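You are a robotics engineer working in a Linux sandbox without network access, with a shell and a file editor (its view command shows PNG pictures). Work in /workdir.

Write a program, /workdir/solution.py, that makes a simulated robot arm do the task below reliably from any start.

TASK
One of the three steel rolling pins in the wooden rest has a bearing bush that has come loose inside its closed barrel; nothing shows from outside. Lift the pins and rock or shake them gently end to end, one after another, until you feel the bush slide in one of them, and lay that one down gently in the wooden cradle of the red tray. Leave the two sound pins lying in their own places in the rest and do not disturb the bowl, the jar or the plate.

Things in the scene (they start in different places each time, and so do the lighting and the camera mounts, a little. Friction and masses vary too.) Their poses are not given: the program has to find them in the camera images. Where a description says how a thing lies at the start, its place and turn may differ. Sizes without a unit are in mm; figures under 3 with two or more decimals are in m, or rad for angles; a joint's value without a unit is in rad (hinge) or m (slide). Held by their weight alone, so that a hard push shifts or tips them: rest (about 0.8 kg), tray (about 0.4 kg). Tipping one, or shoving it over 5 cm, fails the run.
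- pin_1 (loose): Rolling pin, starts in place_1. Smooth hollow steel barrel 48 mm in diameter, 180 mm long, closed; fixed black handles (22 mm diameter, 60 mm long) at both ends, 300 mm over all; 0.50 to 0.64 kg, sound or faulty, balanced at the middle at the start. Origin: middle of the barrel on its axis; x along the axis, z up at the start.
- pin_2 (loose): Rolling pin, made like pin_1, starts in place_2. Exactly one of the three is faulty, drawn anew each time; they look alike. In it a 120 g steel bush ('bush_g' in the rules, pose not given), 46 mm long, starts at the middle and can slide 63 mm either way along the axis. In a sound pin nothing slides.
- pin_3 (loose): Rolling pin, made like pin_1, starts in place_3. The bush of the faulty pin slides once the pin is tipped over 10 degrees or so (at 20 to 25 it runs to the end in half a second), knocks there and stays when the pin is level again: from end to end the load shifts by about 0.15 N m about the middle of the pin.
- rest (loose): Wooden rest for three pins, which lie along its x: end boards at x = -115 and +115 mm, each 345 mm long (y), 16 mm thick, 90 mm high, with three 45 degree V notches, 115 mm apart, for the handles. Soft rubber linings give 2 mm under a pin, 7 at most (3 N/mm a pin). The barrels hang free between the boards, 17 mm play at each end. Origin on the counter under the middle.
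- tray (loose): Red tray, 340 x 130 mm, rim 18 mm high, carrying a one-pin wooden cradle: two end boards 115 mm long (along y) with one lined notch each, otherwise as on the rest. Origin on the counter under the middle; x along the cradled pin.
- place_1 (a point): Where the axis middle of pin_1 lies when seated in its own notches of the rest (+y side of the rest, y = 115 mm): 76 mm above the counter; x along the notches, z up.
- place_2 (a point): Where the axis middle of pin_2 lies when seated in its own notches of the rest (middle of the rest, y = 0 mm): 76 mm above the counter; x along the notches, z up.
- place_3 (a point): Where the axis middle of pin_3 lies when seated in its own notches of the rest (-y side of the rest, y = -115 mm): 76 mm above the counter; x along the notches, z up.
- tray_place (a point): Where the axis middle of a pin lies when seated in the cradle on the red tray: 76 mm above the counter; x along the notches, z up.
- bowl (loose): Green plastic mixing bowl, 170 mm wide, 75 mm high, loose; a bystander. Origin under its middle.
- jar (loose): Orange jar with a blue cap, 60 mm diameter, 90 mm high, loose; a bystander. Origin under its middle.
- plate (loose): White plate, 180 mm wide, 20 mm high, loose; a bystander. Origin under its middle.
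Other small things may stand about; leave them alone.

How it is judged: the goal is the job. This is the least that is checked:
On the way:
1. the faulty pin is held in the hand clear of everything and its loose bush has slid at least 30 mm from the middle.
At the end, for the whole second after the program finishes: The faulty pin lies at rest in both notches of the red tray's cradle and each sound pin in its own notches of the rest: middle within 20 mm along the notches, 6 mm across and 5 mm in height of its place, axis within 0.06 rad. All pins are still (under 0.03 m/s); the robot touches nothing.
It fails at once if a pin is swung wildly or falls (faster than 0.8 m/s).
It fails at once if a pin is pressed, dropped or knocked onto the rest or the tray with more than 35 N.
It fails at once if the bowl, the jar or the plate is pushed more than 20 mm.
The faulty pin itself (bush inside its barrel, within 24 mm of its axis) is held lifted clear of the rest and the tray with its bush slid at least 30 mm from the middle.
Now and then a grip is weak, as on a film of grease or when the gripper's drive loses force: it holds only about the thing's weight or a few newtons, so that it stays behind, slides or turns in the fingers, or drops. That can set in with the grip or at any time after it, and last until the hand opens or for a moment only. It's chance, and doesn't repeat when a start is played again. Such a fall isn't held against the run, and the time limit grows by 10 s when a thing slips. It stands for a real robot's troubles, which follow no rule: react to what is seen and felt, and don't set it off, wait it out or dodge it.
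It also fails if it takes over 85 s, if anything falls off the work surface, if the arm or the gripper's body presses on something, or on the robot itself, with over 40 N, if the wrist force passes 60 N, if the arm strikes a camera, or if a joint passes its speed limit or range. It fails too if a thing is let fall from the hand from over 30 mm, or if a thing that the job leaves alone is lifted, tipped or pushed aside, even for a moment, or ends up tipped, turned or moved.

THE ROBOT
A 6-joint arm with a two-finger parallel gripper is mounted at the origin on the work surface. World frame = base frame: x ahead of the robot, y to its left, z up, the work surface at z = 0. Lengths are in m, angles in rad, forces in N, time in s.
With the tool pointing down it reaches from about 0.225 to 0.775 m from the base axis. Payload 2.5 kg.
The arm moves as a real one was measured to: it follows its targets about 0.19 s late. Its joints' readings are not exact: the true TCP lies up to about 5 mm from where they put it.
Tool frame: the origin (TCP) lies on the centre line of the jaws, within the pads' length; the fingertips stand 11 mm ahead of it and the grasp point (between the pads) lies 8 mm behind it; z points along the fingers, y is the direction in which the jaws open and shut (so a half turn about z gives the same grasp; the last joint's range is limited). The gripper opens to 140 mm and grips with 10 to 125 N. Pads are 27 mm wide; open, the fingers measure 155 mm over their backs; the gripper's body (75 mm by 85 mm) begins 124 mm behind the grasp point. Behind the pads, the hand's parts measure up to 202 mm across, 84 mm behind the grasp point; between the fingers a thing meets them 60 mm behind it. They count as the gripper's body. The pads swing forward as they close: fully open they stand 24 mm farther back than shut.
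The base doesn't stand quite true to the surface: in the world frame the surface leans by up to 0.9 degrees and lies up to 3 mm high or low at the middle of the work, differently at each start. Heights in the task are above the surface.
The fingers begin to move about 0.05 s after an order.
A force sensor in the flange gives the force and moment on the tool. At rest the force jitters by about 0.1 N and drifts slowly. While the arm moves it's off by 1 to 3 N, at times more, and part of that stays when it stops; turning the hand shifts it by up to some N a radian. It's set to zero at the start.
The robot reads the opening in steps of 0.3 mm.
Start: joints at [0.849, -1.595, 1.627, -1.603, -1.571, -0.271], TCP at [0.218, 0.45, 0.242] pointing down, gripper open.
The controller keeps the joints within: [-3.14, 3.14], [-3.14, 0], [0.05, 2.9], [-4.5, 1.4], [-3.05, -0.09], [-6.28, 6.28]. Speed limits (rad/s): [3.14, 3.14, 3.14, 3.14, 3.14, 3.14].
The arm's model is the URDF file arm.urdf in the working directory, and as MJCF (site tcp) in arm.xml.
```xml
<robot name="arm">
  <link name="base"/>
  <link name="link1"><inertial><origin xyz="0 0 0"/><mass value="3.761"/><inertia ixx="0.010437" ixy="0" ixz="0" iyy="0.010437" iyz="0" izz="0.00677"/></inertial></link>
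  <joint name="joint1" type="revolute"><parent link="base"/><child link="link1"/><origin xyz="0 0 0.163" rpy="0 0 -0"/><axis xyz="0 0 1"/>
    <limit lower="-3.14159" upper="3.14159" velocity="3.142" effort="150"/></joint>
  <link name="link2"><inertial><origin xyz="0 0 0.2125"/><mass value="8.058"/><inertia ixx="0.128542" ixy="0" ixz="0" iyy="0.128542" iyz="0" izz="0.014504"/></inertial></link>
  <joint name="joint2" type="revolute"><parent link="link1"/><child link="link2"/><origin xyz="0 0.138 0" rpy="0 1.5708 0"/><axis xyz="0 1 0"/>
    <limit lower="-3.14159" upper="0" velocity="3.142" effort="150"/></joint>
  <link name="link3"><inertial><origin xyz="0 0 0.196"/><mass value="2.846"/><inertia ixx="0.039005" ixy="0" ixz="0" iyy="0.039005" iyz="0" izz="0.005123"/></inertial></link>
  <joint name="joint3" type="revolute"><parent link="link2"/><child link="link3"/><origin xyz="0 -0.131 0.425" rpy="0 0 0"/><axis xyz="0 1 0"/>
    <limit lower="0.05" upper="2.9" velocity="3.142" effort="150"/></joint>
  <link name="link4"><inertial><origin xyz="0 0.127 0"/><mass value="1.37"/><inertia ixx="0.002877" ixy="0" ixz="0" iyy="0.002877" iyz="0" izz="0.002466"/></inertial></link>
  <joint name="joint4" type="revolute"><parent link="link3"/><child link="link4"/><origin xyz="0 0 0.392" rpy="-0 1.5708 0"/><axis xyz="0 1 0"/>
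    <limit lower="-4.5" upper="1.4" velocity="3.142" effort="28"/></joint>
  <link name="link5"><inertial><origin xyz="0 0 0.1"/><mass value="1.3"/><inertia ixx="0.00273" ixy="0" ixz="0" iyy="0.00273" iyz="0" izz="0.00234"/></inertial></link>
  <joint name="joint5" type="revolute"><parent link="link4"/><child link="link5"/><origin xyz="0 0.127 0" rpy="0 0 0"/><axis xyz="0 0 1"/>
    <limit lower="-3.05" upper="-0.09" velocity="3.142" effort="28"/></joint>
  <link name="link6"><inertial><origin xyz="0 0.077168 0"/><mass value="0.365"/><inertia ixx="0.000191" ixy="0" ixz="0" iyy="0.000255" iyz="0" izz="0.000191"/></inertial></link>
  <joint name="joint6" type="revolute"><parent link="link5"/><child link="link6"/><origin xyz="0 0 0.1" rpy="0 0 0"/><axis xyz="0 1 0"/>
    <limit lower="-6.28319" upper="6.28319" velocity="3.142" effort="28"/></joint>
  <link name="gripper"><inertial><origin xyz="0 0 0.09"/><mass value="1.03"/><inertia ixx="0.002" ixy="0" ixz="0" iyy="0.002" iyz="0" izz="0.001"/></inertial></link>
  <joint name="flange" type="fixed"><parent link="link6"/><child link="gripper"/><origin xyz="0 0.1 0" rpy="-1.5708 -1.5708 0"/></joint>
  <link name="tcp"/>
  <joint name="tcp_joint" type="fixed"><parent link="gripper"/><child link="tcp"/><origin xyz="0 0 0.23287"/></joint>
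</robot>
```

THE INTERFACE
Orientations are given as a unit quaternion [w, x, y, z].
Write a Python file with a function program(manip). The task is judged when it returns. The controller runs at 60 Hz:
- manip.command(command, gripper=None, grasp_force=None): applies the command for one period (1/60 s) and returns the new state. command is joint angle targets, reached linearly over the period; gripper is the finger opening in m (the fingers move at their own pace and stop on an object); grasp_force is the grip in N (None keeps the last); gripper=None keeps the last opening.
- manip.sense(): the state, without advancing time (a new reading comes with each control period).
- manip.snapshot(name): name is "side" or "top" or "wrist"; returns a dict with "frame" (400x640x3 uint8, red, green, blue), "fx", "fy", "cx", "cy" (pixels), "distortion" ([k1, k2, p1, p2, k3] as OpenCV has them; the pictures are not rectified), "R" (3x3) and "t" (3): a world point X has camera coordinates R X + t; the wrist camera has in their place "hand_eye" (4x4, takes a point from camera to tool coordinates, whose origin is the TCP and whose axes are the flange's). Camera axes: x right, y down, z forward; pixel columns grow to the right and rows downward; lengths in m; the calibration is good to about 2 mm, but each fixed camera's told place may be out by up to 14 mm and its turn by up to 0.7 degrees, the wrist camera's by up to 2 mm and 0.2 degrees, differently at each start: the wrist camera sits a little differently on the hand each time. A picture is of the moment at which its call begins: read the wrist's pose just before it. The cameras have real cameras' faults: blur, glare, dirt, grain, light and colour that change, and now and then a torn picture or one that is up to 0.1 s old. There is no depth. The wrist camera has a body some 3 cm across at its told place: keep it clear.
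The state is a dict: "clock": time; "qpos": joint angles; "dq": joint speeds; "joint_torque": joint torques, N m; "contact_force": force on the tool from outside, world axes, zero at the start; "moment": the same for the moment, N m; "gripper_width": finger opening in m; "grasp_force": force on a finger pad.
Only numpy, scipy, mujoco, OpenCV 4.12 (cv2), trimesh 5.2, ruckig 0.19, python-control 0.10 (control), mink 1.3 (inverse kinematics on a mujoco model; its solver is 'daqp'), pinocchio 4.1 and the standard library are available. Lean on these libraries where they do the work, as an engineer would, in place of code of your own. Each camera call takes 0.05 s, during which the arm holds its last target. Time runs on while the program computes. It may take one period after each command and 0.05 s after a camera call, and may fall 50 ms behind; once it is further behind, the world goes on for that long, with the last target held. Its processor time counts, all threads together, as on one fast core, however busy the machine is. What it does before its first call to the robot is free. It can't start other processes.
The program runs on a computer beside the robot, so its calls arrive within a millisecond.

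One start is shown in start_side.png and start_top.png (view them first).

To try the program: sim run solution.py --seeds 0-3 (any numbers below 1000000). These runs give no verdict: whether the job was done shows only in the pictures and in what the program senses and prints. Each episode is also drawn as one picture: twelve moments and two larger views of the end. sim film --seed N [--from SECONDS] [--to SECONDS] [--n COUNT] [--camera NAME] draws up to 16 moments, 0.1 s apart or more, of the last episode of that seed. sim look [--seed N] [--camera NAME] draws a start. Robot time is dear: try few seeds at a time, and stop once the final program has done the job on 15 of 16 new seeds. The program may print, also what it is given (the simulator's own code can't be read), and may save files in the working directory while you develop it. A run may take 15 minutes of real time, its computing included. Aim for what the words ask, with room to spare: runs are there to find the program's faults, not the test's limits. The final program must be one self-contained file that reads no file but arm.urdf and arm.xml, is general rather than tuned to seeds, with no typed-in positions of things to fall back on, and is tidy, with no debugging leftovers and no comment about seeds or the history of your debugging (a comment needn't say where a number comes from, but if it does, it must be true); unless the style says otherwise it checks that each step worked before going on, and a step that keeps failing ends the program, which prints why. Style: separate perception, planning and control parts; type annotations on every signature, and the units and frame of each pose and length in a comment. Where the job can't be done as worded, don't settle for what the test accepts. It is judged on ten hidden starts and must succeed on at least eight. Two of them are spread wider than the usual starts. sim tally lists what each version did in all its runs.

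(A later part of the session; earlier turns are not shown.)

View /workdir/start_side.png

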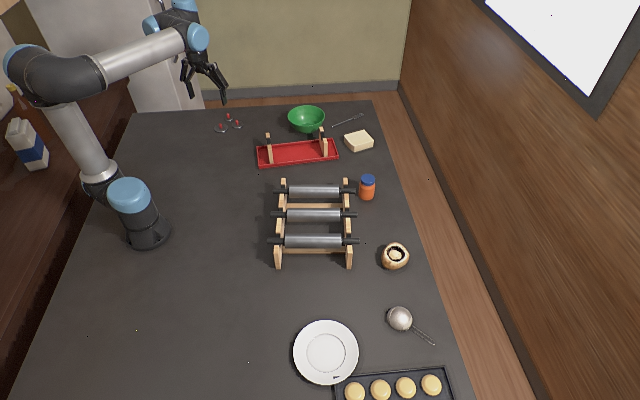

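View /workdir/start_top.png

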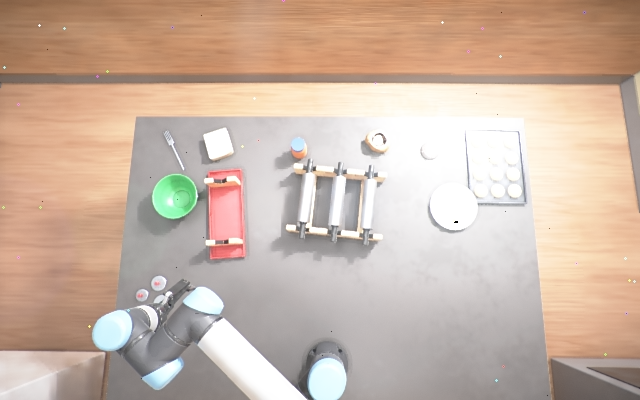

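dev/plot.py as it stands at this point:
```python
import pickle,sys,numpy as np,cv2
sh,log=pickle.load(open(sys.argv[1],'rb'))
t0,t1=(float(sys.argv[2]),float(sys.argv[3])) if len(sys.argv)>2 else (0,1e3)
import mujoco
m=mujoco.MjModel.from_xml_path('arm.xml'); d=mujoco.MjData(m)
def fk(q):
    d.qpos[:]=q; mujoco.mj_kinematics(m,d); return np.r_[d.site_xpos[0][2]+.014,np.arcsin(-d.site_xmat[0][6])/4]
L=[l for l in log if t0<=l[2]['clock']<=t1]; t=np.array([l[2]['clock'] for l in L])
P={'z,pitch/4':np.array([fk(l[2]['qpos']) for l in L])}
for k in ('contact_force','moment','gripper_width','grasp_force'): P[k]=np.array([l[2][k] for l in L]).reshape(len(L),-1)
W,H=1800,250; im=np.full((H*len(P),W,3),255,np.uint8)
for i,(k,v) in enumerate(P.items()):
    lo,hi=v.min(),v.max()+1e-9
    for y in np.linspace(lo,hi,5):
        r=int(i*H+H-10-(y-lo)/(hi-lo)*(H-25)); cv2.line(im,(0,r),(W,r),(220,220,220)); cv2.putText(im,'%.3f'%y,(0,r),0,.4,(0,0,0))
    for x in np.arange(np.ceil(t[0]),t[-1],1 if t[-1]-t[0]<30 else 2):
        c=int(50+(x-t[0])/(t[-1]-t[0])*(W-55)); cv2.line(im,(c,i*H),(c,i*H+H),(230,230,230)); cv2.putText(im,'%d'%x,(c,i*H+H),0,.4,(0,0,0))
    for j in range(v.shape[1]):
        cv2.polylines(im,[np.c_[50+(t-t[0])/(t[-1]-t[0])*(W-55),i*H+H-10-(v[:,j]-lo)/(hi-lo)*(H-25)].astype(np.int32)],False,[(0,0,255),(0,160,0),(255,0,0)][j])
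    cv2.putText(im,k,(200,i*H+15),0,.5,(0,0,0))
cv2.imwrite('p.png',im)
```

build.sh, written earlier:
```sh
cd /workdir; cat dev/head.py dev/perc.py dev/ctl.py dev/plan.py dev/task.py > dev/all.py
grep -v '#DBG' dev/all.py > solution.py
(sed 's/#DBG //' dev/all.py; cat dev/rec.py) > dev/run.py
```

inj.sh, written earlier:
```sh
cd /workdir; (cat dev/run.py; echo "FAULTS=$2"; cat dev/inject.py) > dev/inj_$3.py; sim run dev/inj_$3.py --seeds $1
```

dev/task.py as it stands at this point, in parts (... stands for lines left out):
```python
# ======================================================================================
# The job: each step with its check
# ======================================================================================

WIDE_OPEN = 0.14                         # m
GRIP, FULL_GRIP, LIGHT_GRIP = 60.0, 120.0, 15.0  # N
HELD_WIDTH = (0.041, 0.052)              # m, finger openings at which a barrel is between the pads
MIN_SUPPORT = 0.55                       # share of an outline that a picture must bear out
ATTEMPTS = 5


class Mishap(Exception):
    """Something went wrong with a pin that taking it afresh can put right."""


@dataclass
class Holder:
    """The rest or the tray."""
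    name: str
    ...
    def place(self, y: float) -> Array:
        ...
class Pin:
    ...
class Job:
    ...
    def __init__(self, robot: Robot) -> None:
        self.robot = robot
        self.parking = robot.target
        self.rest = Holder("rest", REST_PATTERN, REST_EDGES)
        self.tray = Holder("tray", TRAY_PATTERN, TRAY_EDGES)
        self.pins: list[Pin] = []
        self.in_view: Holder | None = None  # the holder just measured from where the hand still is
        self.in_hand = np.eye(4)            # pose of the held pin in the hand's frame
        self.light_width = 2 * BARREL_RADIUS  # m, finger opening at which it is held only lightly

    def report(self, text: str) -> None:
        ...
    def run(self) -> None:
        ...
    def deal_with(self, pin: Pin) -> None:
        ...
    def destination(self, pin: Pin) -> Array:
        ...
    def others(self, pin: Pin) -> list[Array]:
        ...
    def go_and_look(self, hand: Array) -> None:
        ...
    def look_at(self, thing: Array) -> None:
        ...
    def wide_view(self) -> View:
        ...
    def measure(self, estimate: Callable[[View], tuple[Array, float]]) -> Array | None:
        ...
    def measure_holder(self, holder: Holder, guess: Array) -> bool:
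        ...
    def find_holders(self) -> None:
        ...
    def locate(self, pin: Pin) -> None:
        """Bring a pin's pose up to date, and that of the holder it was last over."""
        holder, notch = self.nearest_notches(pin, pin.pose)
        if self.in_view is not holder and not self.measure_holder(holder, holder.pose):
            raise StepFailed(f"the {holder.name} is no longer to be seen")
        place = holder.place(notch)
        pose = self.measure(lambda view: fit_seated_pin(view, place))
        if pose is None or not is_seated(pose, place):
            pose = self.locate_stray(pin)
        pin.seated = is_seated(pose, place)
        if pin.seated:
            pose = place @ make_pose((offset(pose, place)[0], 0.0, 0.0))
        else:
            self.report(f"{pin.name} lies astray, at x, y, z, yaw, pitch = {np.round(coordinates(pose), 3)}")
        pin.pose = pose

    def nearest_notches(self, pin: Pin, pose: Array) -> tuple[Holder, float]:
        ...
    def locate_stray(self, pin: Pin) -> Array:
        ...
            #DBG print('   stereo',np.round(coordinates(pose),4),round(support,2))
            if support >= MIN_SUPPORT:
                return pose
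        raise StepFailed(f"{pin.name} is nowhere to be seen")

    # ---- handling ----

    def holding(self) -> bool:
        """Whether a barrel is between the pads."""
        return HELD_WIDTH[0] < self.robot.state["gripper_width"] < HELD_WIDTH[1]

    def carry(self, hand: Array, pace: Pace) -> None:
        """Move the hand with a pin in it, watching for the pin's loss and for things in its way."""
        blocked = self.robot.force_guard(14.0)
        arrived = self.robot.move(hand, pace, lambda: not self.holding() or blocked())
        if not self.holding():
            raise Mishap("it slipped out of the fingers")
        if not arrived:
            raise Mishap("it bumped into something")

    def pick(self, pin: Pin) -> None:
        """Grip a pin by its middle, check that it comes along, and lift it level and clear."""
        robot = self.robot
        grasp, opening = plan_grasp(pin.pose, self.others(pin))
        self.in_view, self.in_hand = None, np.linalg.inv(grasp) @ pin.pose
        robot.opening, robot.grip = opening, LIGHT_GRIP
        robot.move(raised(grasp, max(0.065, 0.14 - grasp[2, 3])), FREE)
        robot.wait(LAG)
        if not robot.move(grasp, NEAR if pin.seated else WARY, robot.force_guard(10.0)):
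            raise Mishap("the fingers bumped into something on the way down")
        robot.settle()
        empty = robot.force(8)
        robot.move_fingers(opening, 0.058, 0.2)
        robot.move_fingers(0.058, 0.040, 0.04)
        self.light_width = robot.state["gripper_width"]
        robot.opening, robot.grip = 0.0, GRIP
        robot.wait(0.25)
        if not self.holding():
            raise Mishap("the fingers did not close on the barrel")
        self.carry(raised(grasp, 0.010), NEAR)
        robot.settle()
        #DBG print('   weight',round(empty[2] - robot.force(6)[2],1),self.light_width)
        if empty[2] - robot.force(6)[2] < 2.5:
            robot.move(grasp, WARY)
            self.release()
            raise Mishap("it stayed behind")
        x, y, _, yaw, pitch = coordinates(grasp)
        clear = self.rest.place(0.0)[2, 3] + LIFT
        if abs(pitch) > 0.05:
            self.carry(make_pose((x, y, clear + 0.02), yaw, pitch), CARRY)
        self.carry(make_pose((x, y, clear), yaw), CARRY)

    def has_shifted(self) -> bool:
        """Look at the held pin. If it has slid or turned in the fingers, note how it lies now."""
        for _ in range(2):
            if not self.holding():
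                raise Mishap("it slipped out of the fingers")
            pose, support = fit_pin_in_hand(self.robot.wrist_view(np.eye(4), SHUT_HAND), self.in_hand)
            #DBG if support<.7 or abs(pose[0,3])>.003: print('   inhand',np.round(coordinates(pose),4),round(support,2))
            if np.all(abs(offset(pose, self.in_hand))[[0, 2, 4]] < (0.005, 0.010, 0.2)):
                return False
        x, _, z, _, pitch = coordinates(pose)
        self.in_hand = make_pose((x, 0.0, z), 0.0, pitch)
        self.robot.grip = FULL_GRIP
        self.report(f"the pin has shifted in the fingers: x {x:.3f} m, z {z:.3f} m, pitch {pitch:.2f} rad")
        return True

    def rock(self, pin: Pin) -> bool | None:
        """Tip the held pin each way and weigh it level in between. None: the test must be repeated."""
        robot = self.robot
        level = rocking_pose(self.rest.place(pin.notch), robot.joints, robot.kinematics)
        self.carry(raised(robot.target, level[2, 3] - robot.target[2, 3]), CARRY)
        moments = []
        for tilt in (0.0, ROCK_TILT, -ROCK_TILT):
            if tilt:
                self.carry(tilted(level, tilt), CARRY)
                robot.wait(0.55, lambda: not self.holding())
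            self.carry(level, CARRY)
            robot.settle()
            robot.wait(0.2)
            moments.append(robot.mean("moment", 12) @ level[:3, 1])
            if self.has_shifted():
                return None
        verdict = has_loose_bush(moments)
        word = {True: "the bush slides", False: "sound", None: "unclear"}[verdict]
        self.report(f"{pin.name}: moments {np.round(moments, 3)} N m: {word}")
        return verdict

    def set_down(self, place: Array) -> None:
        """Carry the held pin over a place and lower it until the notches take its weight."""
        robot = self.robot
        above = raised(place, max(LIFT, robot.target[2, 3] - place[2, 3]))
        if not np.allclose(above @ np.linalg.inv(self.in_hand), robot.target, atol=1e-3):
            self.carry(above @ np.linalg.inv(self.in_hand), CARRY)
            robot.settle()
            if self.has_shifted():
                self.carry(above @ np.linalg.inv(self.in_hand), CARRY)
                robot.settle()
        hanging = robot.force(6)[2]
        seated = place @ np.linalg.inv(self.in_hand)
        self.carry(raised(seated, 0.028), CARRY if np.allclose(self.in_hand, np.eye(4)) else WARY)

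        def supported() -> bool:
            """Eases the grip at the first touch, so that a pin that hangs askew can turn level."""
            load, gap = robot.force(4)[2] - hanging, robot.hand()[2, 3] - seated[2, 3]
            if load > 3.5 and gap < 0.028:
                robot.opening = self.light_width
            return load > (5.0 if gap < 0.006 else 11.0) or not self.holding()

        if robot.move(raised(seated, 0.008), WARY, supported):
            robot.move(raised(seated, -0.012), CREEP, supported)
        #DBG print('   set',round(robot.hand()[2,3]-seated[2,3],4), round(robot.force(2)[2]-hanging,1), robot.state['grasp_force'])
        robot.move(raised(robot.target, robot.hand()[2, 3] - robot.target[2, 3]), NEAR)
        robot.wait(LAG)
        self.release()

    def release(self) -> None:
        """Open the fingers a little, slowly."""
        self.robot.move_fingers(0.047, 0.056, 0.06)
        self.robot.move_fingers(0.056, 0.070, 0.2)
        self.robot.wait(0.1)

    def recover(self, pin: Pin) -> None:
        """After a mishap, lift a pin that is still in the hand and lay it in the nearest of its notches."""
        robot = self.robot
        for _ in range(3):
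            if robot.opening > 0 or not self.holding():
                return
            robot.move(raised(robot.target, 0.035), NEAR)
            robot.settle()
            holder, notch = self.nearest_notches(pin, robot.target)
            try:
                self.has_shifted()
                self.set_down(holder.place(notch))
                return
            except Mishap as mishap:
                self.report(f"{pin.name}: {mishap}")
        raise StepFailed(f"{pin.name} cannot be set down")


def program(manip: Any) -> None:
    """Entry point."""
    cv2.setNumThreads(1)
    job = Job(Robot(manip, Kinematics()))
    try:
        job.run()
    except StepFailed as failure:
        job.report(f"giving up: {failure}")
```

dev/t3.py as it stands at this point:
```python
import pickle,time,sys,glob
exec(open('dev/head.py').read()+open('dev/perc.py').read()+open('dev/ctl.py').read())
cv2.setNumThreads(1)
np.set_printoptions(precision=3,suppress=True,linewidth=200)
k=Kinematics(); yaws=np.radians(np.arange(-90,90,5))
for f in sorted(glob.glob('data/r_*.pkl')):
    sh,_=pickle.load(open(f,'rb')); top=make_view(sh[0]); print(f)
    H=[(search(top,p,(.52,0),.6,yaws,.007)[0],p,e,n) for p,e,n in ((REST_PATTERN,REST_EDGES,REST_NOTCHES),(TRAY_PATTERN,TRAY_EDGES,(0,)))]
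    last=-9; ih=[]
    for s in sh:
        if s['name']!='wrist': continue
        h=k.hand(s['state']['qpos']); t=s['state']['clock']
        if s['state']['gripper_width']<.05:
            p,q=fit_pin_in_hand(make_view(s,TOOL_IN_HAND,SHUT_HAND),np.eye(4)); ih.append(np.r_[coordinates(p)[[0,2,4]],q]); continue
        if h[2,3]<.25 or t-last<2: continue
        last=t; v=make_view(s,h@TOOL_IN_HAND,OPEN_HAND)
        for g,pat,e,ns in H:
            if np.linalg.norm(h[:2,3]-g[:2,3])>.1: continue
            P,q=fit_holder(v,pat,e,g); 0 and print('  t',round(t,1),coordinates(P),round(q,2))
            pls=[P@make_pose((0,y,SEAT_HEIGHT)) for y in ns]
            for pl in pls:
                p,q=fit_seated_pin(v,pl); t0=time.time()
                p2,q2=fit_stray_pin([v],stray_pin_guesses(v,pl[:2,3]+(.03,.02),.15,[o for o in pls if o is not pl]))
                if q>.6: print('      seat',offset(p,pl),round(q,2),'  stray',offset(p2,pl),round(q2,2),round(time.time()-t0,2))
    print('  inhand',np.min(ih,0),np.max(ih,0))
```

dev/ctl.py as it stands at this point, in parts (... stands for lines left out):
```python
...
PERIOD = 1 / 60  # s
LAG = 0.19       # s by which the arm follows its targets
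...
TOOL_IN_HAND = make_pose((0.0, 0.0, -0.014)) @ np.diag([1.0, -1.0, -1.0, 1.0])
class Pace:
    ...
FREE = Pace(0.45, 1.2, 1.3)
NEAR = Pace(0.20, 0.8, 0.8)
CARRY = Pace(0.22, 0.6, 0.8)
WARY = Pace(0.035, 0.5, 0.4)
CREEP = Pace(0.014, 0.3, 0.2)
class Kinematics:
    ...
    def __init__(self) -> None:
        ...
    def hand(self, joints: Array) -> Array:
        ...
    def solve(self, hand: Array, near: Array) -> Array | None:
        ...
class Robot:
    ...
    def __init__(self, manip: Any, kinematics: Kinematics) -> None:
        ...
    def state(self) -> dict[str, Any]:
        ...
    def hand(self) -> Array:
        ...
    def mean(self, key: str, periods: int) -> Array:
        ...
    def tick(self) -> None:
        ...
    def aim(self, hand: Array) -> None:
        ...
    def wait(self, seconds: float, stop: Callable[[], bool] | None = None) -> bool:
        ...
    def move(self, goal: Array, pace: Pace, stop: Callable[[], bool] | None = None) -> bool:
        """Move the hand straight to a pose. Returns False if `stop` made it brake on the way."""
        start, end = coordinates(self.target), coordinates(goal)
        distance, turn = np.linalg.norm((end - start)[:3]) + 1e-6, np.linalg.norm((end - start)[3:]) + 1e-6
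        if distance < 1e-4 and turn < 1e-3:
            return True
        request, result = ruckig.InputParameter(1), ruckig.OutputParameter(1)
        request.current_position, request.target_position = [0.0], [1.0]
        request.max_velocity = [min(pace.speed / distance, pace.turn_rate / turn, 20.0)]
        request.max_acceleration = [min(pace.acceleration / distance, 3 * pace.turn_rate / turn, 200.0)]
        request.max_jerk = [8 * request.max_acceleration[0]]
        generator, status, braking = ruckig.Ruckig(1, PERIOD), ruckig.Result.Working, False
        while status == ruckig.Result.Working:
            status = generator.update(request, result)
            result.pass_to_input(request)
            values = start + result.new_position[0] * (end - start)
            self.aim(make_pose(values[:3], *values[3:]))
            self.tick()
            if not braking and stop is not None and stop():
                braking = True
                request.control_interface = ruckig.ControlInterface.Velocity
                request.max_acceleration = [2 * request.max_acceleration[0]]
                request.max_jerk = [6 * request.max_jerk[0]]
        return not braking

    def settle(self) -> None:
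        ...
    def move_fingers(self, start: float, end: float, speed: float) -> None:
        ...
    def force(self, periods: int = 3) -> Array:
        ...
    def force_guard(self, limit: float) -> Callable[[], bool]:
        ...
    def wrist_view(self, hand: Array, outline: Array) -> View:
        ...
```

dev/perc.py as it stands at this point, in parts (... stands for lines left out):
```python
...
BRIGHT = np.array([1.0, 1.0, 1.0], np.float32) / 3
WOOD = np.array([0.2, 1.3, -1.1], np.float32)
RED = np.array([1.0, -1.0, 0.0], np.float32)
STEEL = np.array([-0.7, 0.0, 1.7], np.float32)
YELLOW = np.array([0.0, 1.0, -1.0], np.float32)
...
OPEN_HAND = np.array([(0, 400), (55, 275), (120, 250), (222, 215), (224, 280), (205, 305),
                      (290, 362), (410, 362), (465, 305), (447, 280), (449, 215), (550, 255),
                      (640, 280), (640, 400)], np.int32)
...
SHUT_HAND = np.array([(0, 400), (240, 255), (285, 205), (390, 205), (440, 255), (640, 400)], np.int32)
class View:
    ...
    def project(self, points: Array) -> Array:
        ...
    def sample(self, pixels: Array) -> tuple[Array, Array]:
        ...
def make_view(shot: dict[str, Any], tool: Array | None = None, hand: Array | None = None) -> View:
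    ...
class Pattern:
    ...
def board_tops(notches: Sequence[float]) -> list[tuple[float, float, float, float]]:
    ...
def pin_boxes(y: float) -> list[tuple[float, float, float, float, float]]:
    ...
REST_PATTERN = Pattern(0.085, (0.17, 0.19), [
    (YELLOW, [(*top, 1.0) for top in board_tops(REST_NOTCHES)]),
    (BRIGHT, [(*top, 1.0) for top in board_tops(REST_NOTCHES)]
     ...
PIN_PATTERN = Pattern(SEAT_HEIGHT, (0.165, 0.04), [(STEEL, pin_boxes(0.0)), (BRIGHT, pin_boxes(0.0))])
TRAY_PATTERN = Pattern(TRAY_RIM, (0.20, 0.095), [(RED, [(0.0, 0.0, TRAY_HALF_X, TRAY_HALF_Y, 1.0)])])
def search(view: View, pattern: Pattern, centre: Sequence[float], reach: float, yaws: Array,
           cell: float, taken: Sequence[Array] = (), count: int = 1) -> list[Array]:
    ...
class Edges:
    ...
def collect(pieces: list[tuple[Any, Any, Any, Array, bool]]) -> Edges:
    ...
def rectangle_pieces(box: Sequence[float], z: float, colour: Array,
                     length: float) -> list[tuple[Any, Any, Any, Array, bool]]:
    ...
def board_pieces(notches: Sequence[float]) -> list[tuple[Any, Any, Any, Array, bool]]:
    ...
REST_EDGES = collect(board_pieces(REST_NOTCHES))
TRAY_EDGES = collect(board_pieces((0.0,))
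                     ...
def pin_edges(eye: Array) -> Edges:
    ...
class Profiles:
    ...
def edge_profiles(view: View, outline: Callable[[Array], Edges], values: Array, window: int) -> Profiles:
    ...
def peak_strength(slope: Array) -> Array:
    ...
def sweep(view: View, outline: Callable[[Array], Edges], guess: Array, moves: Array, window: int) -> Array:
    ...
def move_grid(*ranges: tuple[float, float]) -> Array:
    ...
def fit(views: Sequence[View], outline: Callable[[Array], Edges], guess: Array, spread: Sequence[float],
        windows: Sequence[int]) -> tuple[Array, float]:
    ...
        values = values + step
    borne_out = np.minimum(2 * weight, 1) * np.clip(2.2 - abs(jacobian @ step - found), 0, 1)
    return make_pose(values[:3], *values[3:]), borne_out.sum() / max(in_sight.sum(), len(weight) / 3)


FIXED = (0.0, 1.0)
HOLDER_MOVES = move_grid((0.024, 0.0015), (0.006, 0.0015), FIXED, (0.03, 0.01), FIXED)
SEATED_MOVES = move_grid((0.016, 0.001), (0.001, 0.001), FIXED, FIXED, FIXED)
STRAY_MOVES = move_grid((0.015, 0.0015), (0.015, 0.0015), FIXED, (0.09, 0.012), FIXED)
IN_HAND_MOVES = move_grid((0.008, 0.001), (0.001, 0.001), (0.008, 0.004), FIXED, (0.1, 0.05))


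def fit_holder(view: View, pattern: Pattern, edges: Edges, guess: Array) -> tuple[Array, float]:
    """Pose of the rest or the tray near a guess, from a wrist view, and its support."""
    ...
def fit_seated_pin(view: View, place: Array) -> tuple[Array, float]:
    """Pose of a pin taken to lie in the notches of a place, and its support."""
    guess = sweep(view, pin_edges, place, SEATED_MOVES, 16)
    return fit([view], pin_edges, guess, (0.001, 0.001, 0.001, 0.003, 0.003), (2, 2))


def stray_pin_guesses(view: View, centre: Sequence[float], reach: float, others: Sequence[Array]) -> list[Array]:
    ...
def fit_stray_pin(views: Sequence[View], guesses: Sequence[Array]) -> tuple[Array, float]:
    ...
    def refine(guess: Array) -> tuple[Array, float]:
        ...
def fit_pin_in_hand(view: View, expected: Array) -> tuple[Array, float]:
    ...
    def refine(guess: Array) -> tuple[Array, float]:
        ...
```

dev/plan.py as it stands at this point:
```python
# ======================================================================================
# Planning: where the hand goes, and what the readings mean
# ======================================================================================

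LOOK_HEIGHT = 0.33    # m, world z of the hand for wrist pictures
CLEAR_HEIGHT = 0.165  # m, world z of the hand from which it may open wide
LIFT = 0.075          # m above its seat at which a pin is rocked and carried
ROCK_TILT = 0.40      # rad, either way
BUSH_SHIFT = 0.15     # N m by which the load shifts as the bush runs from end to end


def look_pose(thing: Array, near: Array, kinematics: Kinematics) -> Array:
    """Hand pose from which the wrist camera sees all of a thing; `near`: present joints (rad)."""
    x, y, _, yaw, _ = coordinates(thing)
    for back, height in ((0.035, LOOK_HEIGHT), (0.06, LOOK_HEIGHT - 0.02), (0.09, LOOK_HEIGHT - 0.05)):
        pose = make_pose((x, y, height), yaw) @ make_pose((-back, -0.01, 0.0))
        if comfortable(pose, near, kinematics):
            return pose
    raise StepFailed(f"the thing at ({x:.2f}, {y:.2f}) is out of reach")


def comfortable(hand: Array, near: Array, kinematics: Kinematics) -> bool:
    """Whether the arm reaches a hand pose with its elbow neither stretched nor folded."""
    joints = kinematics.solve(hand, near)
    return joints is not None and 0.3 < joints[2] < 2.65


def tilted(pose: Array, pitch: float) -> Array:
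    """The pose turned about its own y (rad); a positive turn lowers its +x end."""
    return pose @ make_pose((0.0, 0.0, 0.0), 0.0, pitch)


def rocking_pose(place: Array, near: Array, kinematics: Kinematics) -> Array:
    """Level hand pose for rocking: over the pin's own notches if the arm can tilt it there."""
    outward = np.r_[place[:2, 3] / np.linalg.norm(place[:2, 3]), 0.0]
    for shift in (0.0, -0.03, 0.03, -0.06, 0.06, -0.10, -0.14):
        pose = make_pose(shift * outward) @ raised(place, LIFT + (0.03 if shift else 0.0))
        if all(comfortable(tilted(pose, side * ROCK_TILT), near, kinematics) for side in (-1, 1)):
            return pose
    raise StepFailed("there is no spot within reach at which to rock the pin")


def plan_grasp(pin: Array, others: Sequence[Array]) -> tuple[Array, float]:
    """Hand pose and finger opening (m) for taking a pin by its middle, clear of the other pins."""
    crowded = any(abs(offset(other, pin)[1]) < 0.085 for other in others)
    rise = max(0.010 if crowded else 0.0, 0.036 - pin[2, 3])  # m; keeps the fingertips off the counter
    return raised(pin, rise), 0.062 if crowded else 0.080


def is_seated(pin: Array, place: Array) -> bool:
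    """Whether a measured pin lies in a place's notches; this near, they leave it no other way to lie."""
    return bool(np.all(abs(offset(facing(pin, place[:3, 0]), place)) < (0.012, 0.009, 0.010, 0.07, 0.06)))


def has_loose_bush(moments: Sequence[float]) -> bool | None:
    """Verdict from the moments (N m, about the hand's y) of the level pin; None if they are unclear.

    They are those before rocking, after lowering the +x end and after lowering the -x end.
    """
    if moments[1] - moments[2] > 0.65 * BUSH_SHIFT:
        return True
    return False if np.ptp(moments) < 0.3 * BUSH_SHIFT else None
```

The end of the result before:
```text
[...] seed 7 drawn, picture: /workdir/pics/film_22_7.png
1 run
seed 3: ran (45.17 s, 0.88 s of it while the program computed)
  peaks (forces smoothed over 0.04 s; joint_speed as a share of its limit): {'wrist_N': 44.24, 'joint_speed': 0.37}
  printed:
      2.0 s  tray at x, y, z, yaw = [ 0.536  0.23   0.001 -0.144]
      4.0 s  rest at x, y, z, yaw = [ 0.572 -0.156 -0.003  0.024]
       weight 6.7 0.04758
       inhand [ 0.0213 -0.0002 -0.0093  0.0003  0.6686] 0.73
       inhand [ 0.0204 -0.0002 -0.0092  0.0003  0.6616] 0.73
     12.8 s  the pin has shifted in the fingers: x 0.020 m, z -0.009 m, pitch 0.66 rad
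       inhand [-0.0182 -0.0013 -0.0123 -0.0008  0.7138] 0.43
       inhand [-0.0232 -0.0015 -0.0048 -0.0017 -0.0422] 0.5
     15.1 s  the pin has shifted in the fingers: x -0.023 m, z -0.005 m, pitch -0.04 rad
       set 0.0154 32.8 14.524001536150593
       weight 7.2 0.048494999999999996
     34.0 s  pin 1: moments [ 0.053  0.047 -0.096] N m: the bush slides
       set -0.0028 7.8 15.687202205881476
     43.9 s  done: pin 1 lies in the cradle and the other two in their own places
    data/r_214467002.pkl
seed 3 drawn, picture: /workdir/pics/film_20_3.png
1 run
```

```bash
cd /workdir; python dev/plot.py data/r_214467002.pkl 8 26; python -c "
import pickle,cv2,numpy as np
sh,_=pickle.load(open('data/r_214467002.pkl','rb')); I=[s['frame'][...,::-1] for s in sh if s['state']['gripper_width']<.05]
cv2.imwrite('m.png',np.hstack([i[:,120:540] for i in I[:5]]))"; sim film --seed 3 --from 10 --to 21 --n 12
```

View /workdir/p.png

View /workdir/m.png

View /workdir/pics/film_22_7.png

```text
picture: /workdir/pics/part_0_3.png
```

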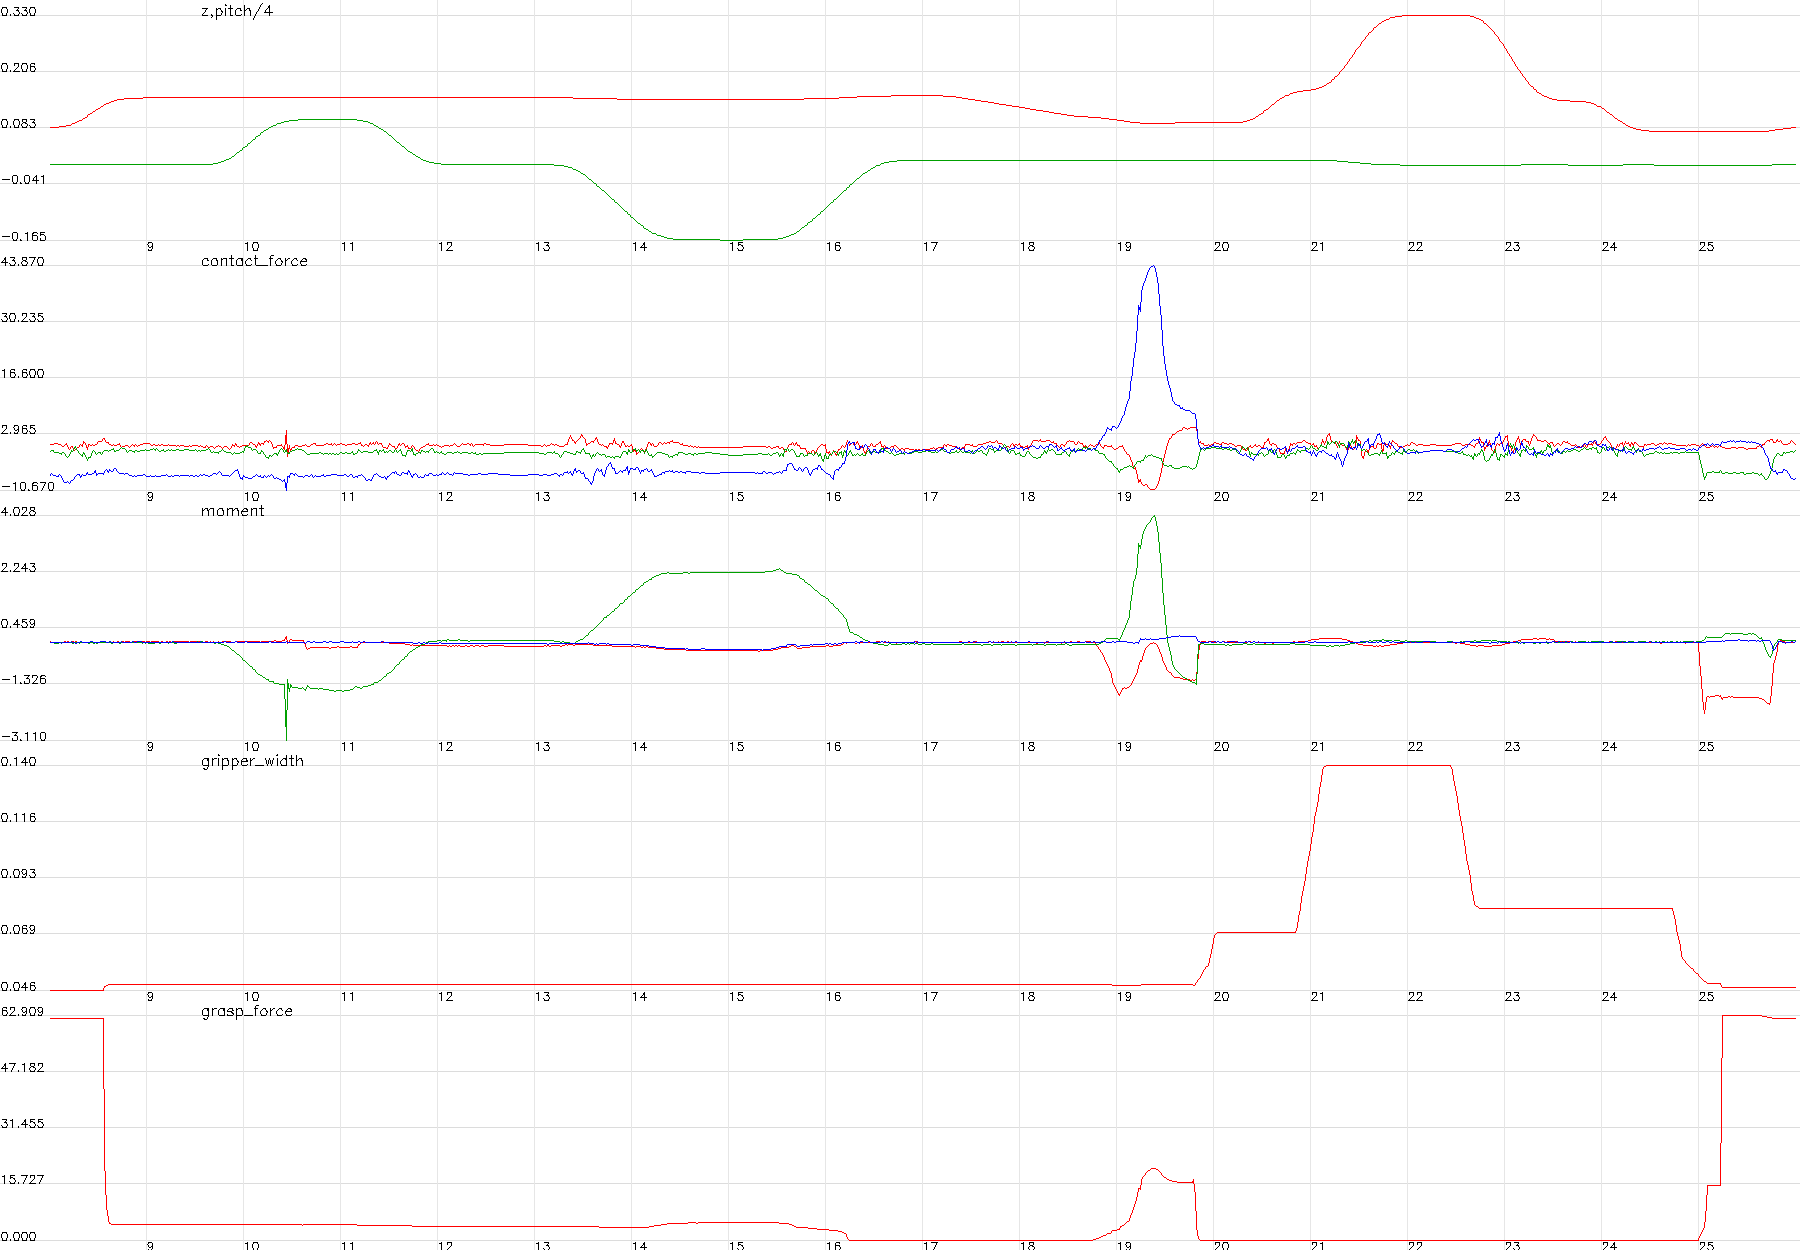

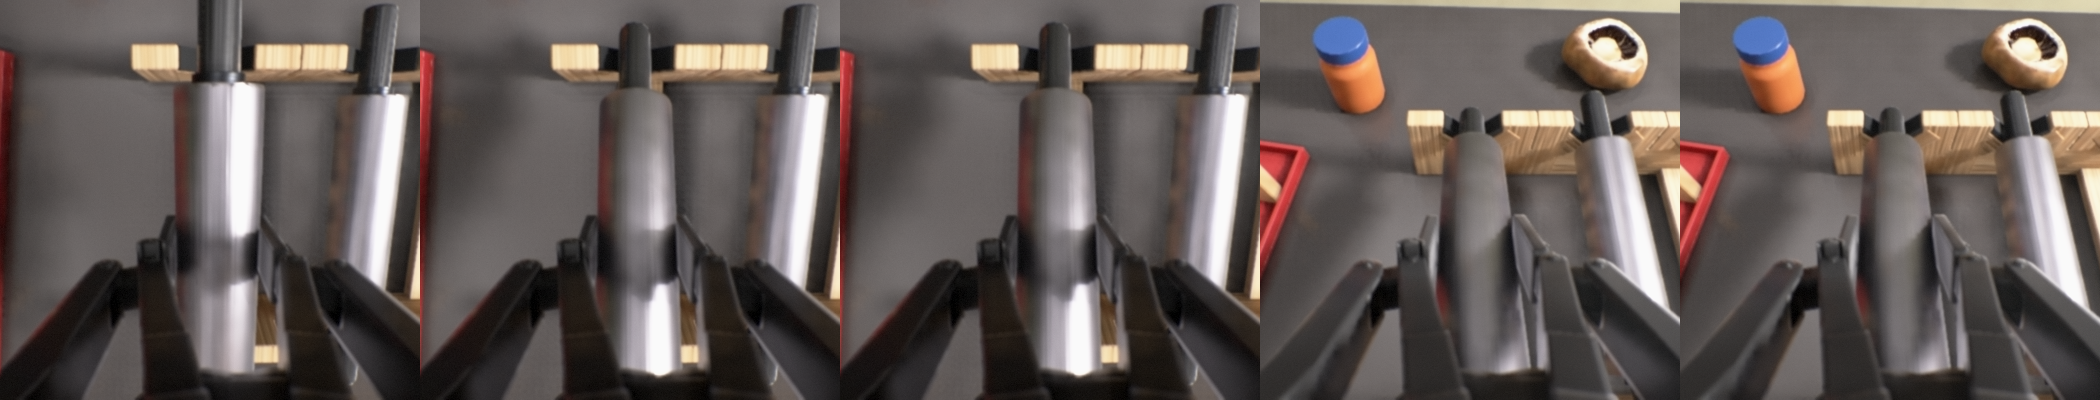

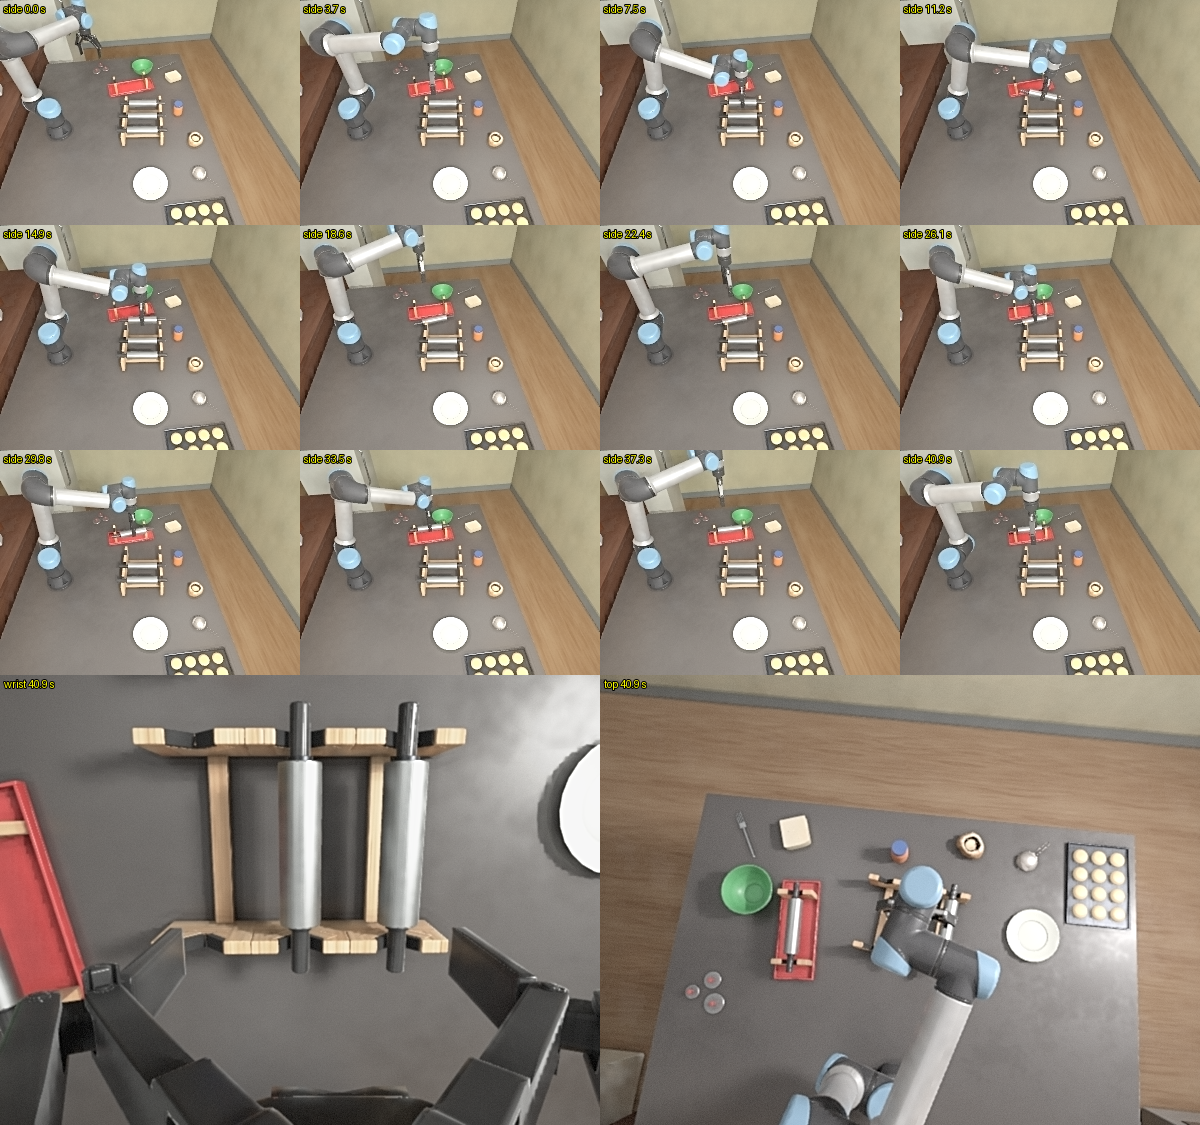

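```bash
cd /workdir; python - <<'E'
s=open('dev/task.py').read()
a=s.index("    def holding"); b=s.index("def program")
s=s[:a]+'''    def holding(self) -> bool:
        """Whether a barrel is between the pads."""
        width, squeeze = self.robot.state["gripper_width"], self.robot.mean("grasp_force", 6)
        return HELD_WIDTH[0] < width < HELD_WIDTH[1] and squeeze > 0.3

    def check_held(self) -> None:
        """Raise a mishap if the pin has gone from the fingers."""
        if not self.holding():
            raise Mishap("it slipped out of the fingers")

    def carry(self, hand: Array, pace: Pace) -> None:
        """Move the hand with a pin in it, watching for the pin's loss and for things in its way."""
        blocked = self.robot.force_guard(14.0)
        arrived = self.robot.move(hand, pace, lambda: not self.holding() or blocked())
        self.check_held()
        if not arrived:
            raise Mishap("it bumped into something")

    def pick(self, pin: Pin) -> None:
        """Grip a pin by its middle, check that it comes along, and lift it level and clear."""
        robot = self.robot
        grasp, opening = plan_grasp(pin.pose, self.others(pin))
        self.in_view, self.in_hand, self.askew = None, np.linalg.inv(grasp) @ pin.pose, not pin.seated
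        robot.opening, robot.grip = opening, LIGHT_GRIP
        robot.move(raised(grasp, max(0.065, 0.14 - grasp[2, 3])), FREE)
        robot.wait(LAG)
        if not robot.move(grasp, NEAR if pin.seated else WARY, robot.force_guard(10.0)):
            raise Mishap("the fingers bumped into something on the way down")
        robot.settle()
        empty = robot.force(8)[2]

        robot.move_fingers(opening, 0.058, 0.2)
        robot.move_fingers(0.058, 0.040, 0.04)
        self.light_width = robot.state["gripper_width"]
        robot.opening, robot.grip = 0.0, GRIP
        robot.wait(0.2)
        if not self.holding() or robot.state["grasp_force"] < GRIP / 2:
            self.release()
            raise Mishap("the fingers did not get a firm grip")
        robot.move(raised(grasp, 0.010), NEAR)
        robot.settle()
        #DBG print('   weight',round(empty - robot.force(6)[2],1),self.light_width)
        if empty - robot.force(6)[2] < LEAST_WEIGHT / 2:
            robot.move(grasp, WARY, robot.force_guard(8.0))
            self.release()
            raise Mishap("it stayed behind")

        x, y, _, yaw, pitch = coordinates(grasp)
        clear = self.rest.place(0.0)[2, 3] + LIFT
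        if abs(pitch) > 0.05:
            self.carry(make_pose((x, y, clear + 0.02), yaw, pitch), CARRY)
        self.carry(make_pose((x, y, clear), yaw), CARRY)

    def has_shifted(self) -> bool:
        """Look at the held pin. If it has slid or turned in the fingers, note that."""
        for _ in range(2):
            self.check_held()
            pose, support = fit_pin_in_hand(self.robot.wrist_view(np.eye(4), SHUT_HAND), self.in_hand)
            #DBG if support<.7 or abs(pose[0,3])>.003: print('   inhand',np.round(coordinates(pose),4),round(support,2))
            if np.all(abs(offset(pose, self.in_hand))[[0, 2, 4]] < (0.006, 0.012, 0.2)):
                return False
        x, _, z, _, pitch = coordinates(pose)
        self.report(f"the pin has shifted in the fingers: x {x:.3f} m, z {z:.3f} m, pitch {pitch:.2f} rad")
        self.askew = True
        if support >= MIN_SUPPORT and abs(pitch) < 0.35:  # a steeper pin is measured too poorly to go by
            self.in_hand = make_pose((x, 0.0, np.clip(z, -0.015, 0.005)))
        return True

    def rock(self, pin: Pin) -> bool | None:
        """Tip the held pin each way and weigh it level in between. None: the test must be repeated."""
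        robot = self.robot
        level = rocking_pose(self.rest.place(pin.notch), robot.joints, robot.kinematics)
        self.carry(raised(robot.target, level[2, 3] - robot.target[2, 3]), CARRY)
        moments = []
        for tilt in (0.0, ROCK_TILT, -ROCK_TILT):
            if tilt:
                self.carry(tilted(level, tilt), CARRY)
                robot.wait(0.55, lambda: not self.holding())
            self.carry(level, CARRY)
            robot.settle()
            robot.wait(0.2)
            moments.append(robot.mean("moment", 12) @ level[:3, 1])
            if self.has_shifted():
                return None
        verdict = has_loose_bush(moments)
        word = {True: "the bush slides", False: "sound", None: "unclear"}[verdict]
        self.report(f"{pin.name}: moments {np.round(moments, 3)} N m: {word}")
        return verdict

    def set_down(self, place: Array) -> None:
        """Carry the held pin over a place, lower it until the notches take its weight, and let go.

        The hand stays level. A pin that hangs askew is held lightly, so that the notches turn it level.
        """
        robot = self.robot

        def hand_at(height: float) -> Array:
            """Hand pose that holds the pin `height` (m) above the place."""
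            return raised(place, height) @ np.linalg.inv(self.in_hand)

        def supported() -> bool:
            load, gap = robot.force(4)[2] - hanging, robot.hand()[2, 3] - hand_at(0.0)[2, 3]
            if load > 3.5:
                robot.opening = self.light_width
            return load > (5.0 if gap < 0.006 else 9.0) or not self.holding()

        if np.linalg.norm(offset(robot.target, hand_at(LIFT))) > 0.005:
            self.carry(hand_at(max(LIFT, robot.target[2, 3] - place[2, 3])), CARRY)
            robot.settle()
            self.has_shifted()
        hanging = robot.force(6)[2]
        if self.askew:
            robot.opening = self.light_width
            self.carry(hand_at(0.030), WARY)
            robot.settle()
            self.has_shifted()
            self.carry(hand_at(0.030), WARY)
        else:
            self.carry(hand_at(0.028), CARRY)
        if self.askew or robot.move(hand_at(0.008), WARY, supported):
            robot.move(hand_at(-0.012), CREEP, supported)
        #DBG print('   set',round(robot.hand()[2,3]-hand_at(0)[2,3],4), round(robot.force(2)[2]-hanging,1), robot.state['grasp_force'])
        robot.wait(LAG + 0.1)
        self.check_held()
        self.release()

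    def release(self) -> None:
        """Open the fingers slowly, just enough to clear the barrel."""
        self.robot.move_fingers(0.047, 0.056, 0.06)
        self.robot.move_fingers(0.056, 0.068, 0.2)
        self.robot.wait(0.1)

    def recover(self, pin: Pin) -> None:
        """After a mishap, lift a pin that is still in the hand and lay it in the nearest of its notches."""
        robot = self.robot
        for _ in range(3):
            if not self.holding():
                return
            self.askew, robot.opening = True, 0.0
            robot.move(raised(robot.target, 0.035), NEAR)
            holder, notch = self.nearest_notches(pin, robot.target)
            try:
                self.set_down(holder.place(notch))
                return
            except Mishap as mishap:
                self.report(f"{pin.name}: {mishap}")
        raise StepFailed(f"{pin.name} cannot be set down")


'''+s[b:]
s=s.replace('''        self.in_hand = np.eye(4)            # pose of the held pin in the hand's frame
        self.light_width = 2 * BARREL_RADIUS  # m, finger opening at which it is held only lightly
''','''        self.in_hand = np.eye(4)            # pose of the held pin, when level, in the hand's frame
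        self.askew = False                  # whether it may hang otherwise than that
        self.light_width = 0.0              # m, finger opening at which it is held only lightly
''')
a=s.index("WIDE_OPEN ="); b=s.index("class Mishap")
s=s[:a]+'''WIDE_OPEN = 0.14               # m
GRIP, LIGHT_GRIP = 60.0, 15.0  # N
HELD_WIDTH = (0.041, 0.052)    # m, finger openings at which a barrel is between the pads
LEAST_WEIGHT = 4.9             # N, of the lightest pin
MIN_SUPPORT = 0.55             # share of an outline that a picture must bear out
ATTEMPTS = 5                   # times a pin is taken up before the program gives up


'''+s[b:]
s=s.replace('''            raise StepFailed(f"the {holder.name} is no longer to be seen")''','''            self.report(f"the {holder.name} is hard to make out; going by where it was")''')
open('dev/task.py','w').write(s)
s=open('dev/ctl.py').read()
s=s.replace('''                braking = True
''','''                if pace.speed <= WARY.speed:  # the target leads by a few mm only: take it back at once
                    self.aim(make_pose(self.hand()[:3, 3], *values[3:]))
                    return False
                braking = True
''')
open('dev/ctl.py','w').write(s)
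s=open('dev/perc.py').read()
s=s.replace("move_grid((0.016, 0.001), (0.001, 0.001), FIXED","move_grid((0.07, 0.001), (0.001, 0.001), FIXED").replace("SEATED_MOVES, 16","SEATED_MOVES, 66")
open('dev/perc.py','w').write(s)
s=open('dev/plan.py').read()
s=s.replace("(0.012, 0.009","(0.014, 0.009")
open('dev/plan.py','w').write(s)
E
sed -e 's/p2,q2=fit_stray.*/p2,q2=p,q/' -e 's/if q>.6: print/print/' dev/t3.py > dev/t4.py; python dev/t4.py | grep seat | sed 's/stray.*//' | awk '{print $NF, $2,$3}' | sort | tr '\n' ';'
sh dev/build.sh; sh dev/inj.sh 8 "[(13.9,14.3,.0481)]" a > a.txt & sh dev/inj.sh 4 "[(10.3,19,.04785)]" b > b.txt & sh dev/inj.sh 3 "[(8.5,20,.0478)]" c >c.txt; wait; cat a.txt b.txt c.txt
```

```text
0.16 [ 0.012;0.25 [-0.008 -0.002;0.26 [ 0.013;0.26 [ 0.013;0.26 [-0.005 0.001;0.26 [-0.008 -0.002;0.27 [ 0.008;0.27 [ 0.01;0.27 [ 0.01;0.28 [ 0.014;0.29 [ 0.013;0.29 [-0.004 0.001;0.29 [-0.004 0.001;0.31 [ 0.012;0.31 [ 0.012;0.31 [ 0.014;0.34 [ 0.013;0.34 [-0.005 -0.002;0.36 [-0.006 -0.001;0.37 [-0.005 -0.;0.37 [-0.005 -0.;0.37 [-0.005 -0.002;0.4 [ 0.014;0.41 [ 0.014;0.43 [ 0.016;0.67 [ 0.;0.71 [-0. -0.001;0.72 [ 0.;0.72 [-0. -0.;0.72 [-0. -0.;0.72 [-0. -0.;0.73 [ 0.;0.73 [-0. -0.001;0.73 [-0. -0.001;0.74 [ 0.;0.74 [-0. -0.;0.74 [-0. -0.001;0.75 [ 0.;0.77 [ 0.;0.77 [-0. -0.;0.77 [-0. -0.001;0.77 [-0. -0.001;0.78 [ 0.;0.78 [ 0.;0.78 [ 0.;0.78 [ 0.001;0.78 [-0. -0.001;0.78 [-0. -0.001;0.79 [ 0.;0.79 [ 0.;0.79 [ 0.;0.79 [ 0.;0.79 [ 0.;0.79 [ 0.;0.79 [ 0.;0.79 [-0. -0.001;0.79 [-0. 0.;0.8 [ 0.;0.8 [ 0.;0.8 [ 0.;0.8 [ 0.;0.8 [ 0.;0.8 [ 0.001;0.8 [ 0.002;0.8 [-0. -0.;0.8 [-0. -0.;0.81 [ 0.;0.81 [ 0.;0.81 [ 0.;0.81 [ 0.;0.81 [ 0.;0.81 [ 0.;0.81 [ 0.;0.81 [ 0.001;0.81 [ 0.001;0.81 [ 0.003;0.82 [ 0.;0.82 [ 0.;0.82 [ 0.001;0.82 [-0. -0.;0.82 [-0. -0.;0.82 [-0. -0.001;0.82 [-0. -0.001;0.82 [-0. 0.;0.82 [-0.001 -0.;0.83 [ 0.;0.83 [ 0.;0.83 [ 0.;0.83 [ 0.;0.83 [ 0.;0.83 [ 0.;0.83 [-0. -0.001;0.83 [-0. -0.001;0.83 [-0.006 -0.001;0.84 [ 0.;0.84 [ 0.001;0.85 [ 0.;0.85 [ 0.;0.85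 [ 0.;0.85 [-0. -0.;0.85 [-0. -0.;0.85 [-0. -0.001;0.85 [-0. -0.001;0.85 [-0. 0.;0.85 [-0. 0.001;0.86 [-0. -0.;0.86 [-0.001 -0.;0.87 [-0. -0.;0.87 [-0. -0.;0.88 [ 0.;0.88 [-0. -0.;0.88 [-0. -0.;0.89 [ 0.;0.89 [ 0.;0.89 [-0. -0.;0.89 [-0. -0.;0.89 [-0. -0.;0.9 [ 0.001;0.9 [-0. -0.;0.9 [-0. -0.;0.91 [-0. -0.;seed 8: ran (38.54 s, 0.09 s of it while the program computed)
  peaks (forces smoothed over 0.04 s; joint_speed as a share of its limit): {'wrist_N': 7.91, 'joint_speed': 0.44}
  printed:
      2.0 s  tray at x, y, z, yaw = [ 0.575  0.361  0.003 -0.06 ]
      3.9 s  rest at x, y, z, yaw = [0.567 0.023 0.    0.105]
       weight 5.0 0.04758
     14.3 s  pin 1: it slipped out of the fingers
       weight 6.3 0.04758
     27.9 s  pin 1: moments [-0.073  0.076 -0.069] N m: the bush slides
       set -0.0023 6.1 62.6015095031471
     37.2 s  done: pin 1 lies in the cradle and the other two in their own places
    data/r_214690460.pkl
seed 8 drawn, picture: /workdir/pics/film_24_8.png
1 run
seed 4: ran (61.09 s, 0.14 s of it while the program computed)
  peaks (forces smoothed over 0.04 s; joint_speed as a share of its limit): {'wrist_N': 7.14, 'joint_speed': 0.37}
  printed:
      2.1 s  tray at x, y, z, yaw = [ 0.565  0.169  0.005 -0.136]
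      4.0 s  rest at x, y, z, yaw = [ 0.622 -0.197  0.002 -0.174]
       weight 7.3 0.04758
     15.6 s  pin 1: moments [-0.013 -0.015 -0.016] N m: sound
       set 0.0005 6.0 3.692938765348117
       weight 7.3 0.04758
     32.4 s  pin 2: moments [-0.016  0.013  0.018] N m: sound
       set 0.001 5.9 62.65156845620368
       weight 6.1 0.04758
     49.2 s  pin 3: moments [-0.018  0.074 -0.088] N m: the bush slides
       set -0.0034 5.5 62.75062456028536
     59.7 s  done: pin 3 lies in the cradle and the other two in their own places
    data/r_214725921.pkl
seed 4 drawn, picture: /workdir/pics/film_25_4.png
1 run
seed 3: ran (42.09 s, 0.49 s of it while the program computed)
  peaks (forces smoothed over 0.04 s; joint_speed as a share of its limit): {'wrist_N': 7.87, 'joint_speed': 0.33}
  printed:
      2.0 s  tray at x, y, z, yaw = [ 0.536  0.23   0.001 -0.144]
      4.0 s  rest at x, y, z, yaw = [ 0.572 -0.156 -0.003  0.024]
       weight 6.7 0.04758
       inhand [ 0.0111 -0.0002 -0.0078  0.0009  0.5813] 0.72
       inhand [ 0.02   -0.0002 -0.0093  0.0004  0.6584] 0.72
     12.8 s  the pin has shifted in the fingers: x 0.020 m, z -0.009 m, pitch 0.66 rad
       set 0.007 9.7 8.710125752259046
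       weight 7.0 0.04758
     31.1 s  pin 1: moments [ 0.044  0.056 -0.102] N m: the bush slides
       set -0.002 6.1 62.419414026655076
     40.8 s  done: pin 1 lies in the cradle and the other two in their own places
    data/r_214689651.pkl
seed 3 drawn, picture: /workdir/pics/film_23_3.png
1 run
```

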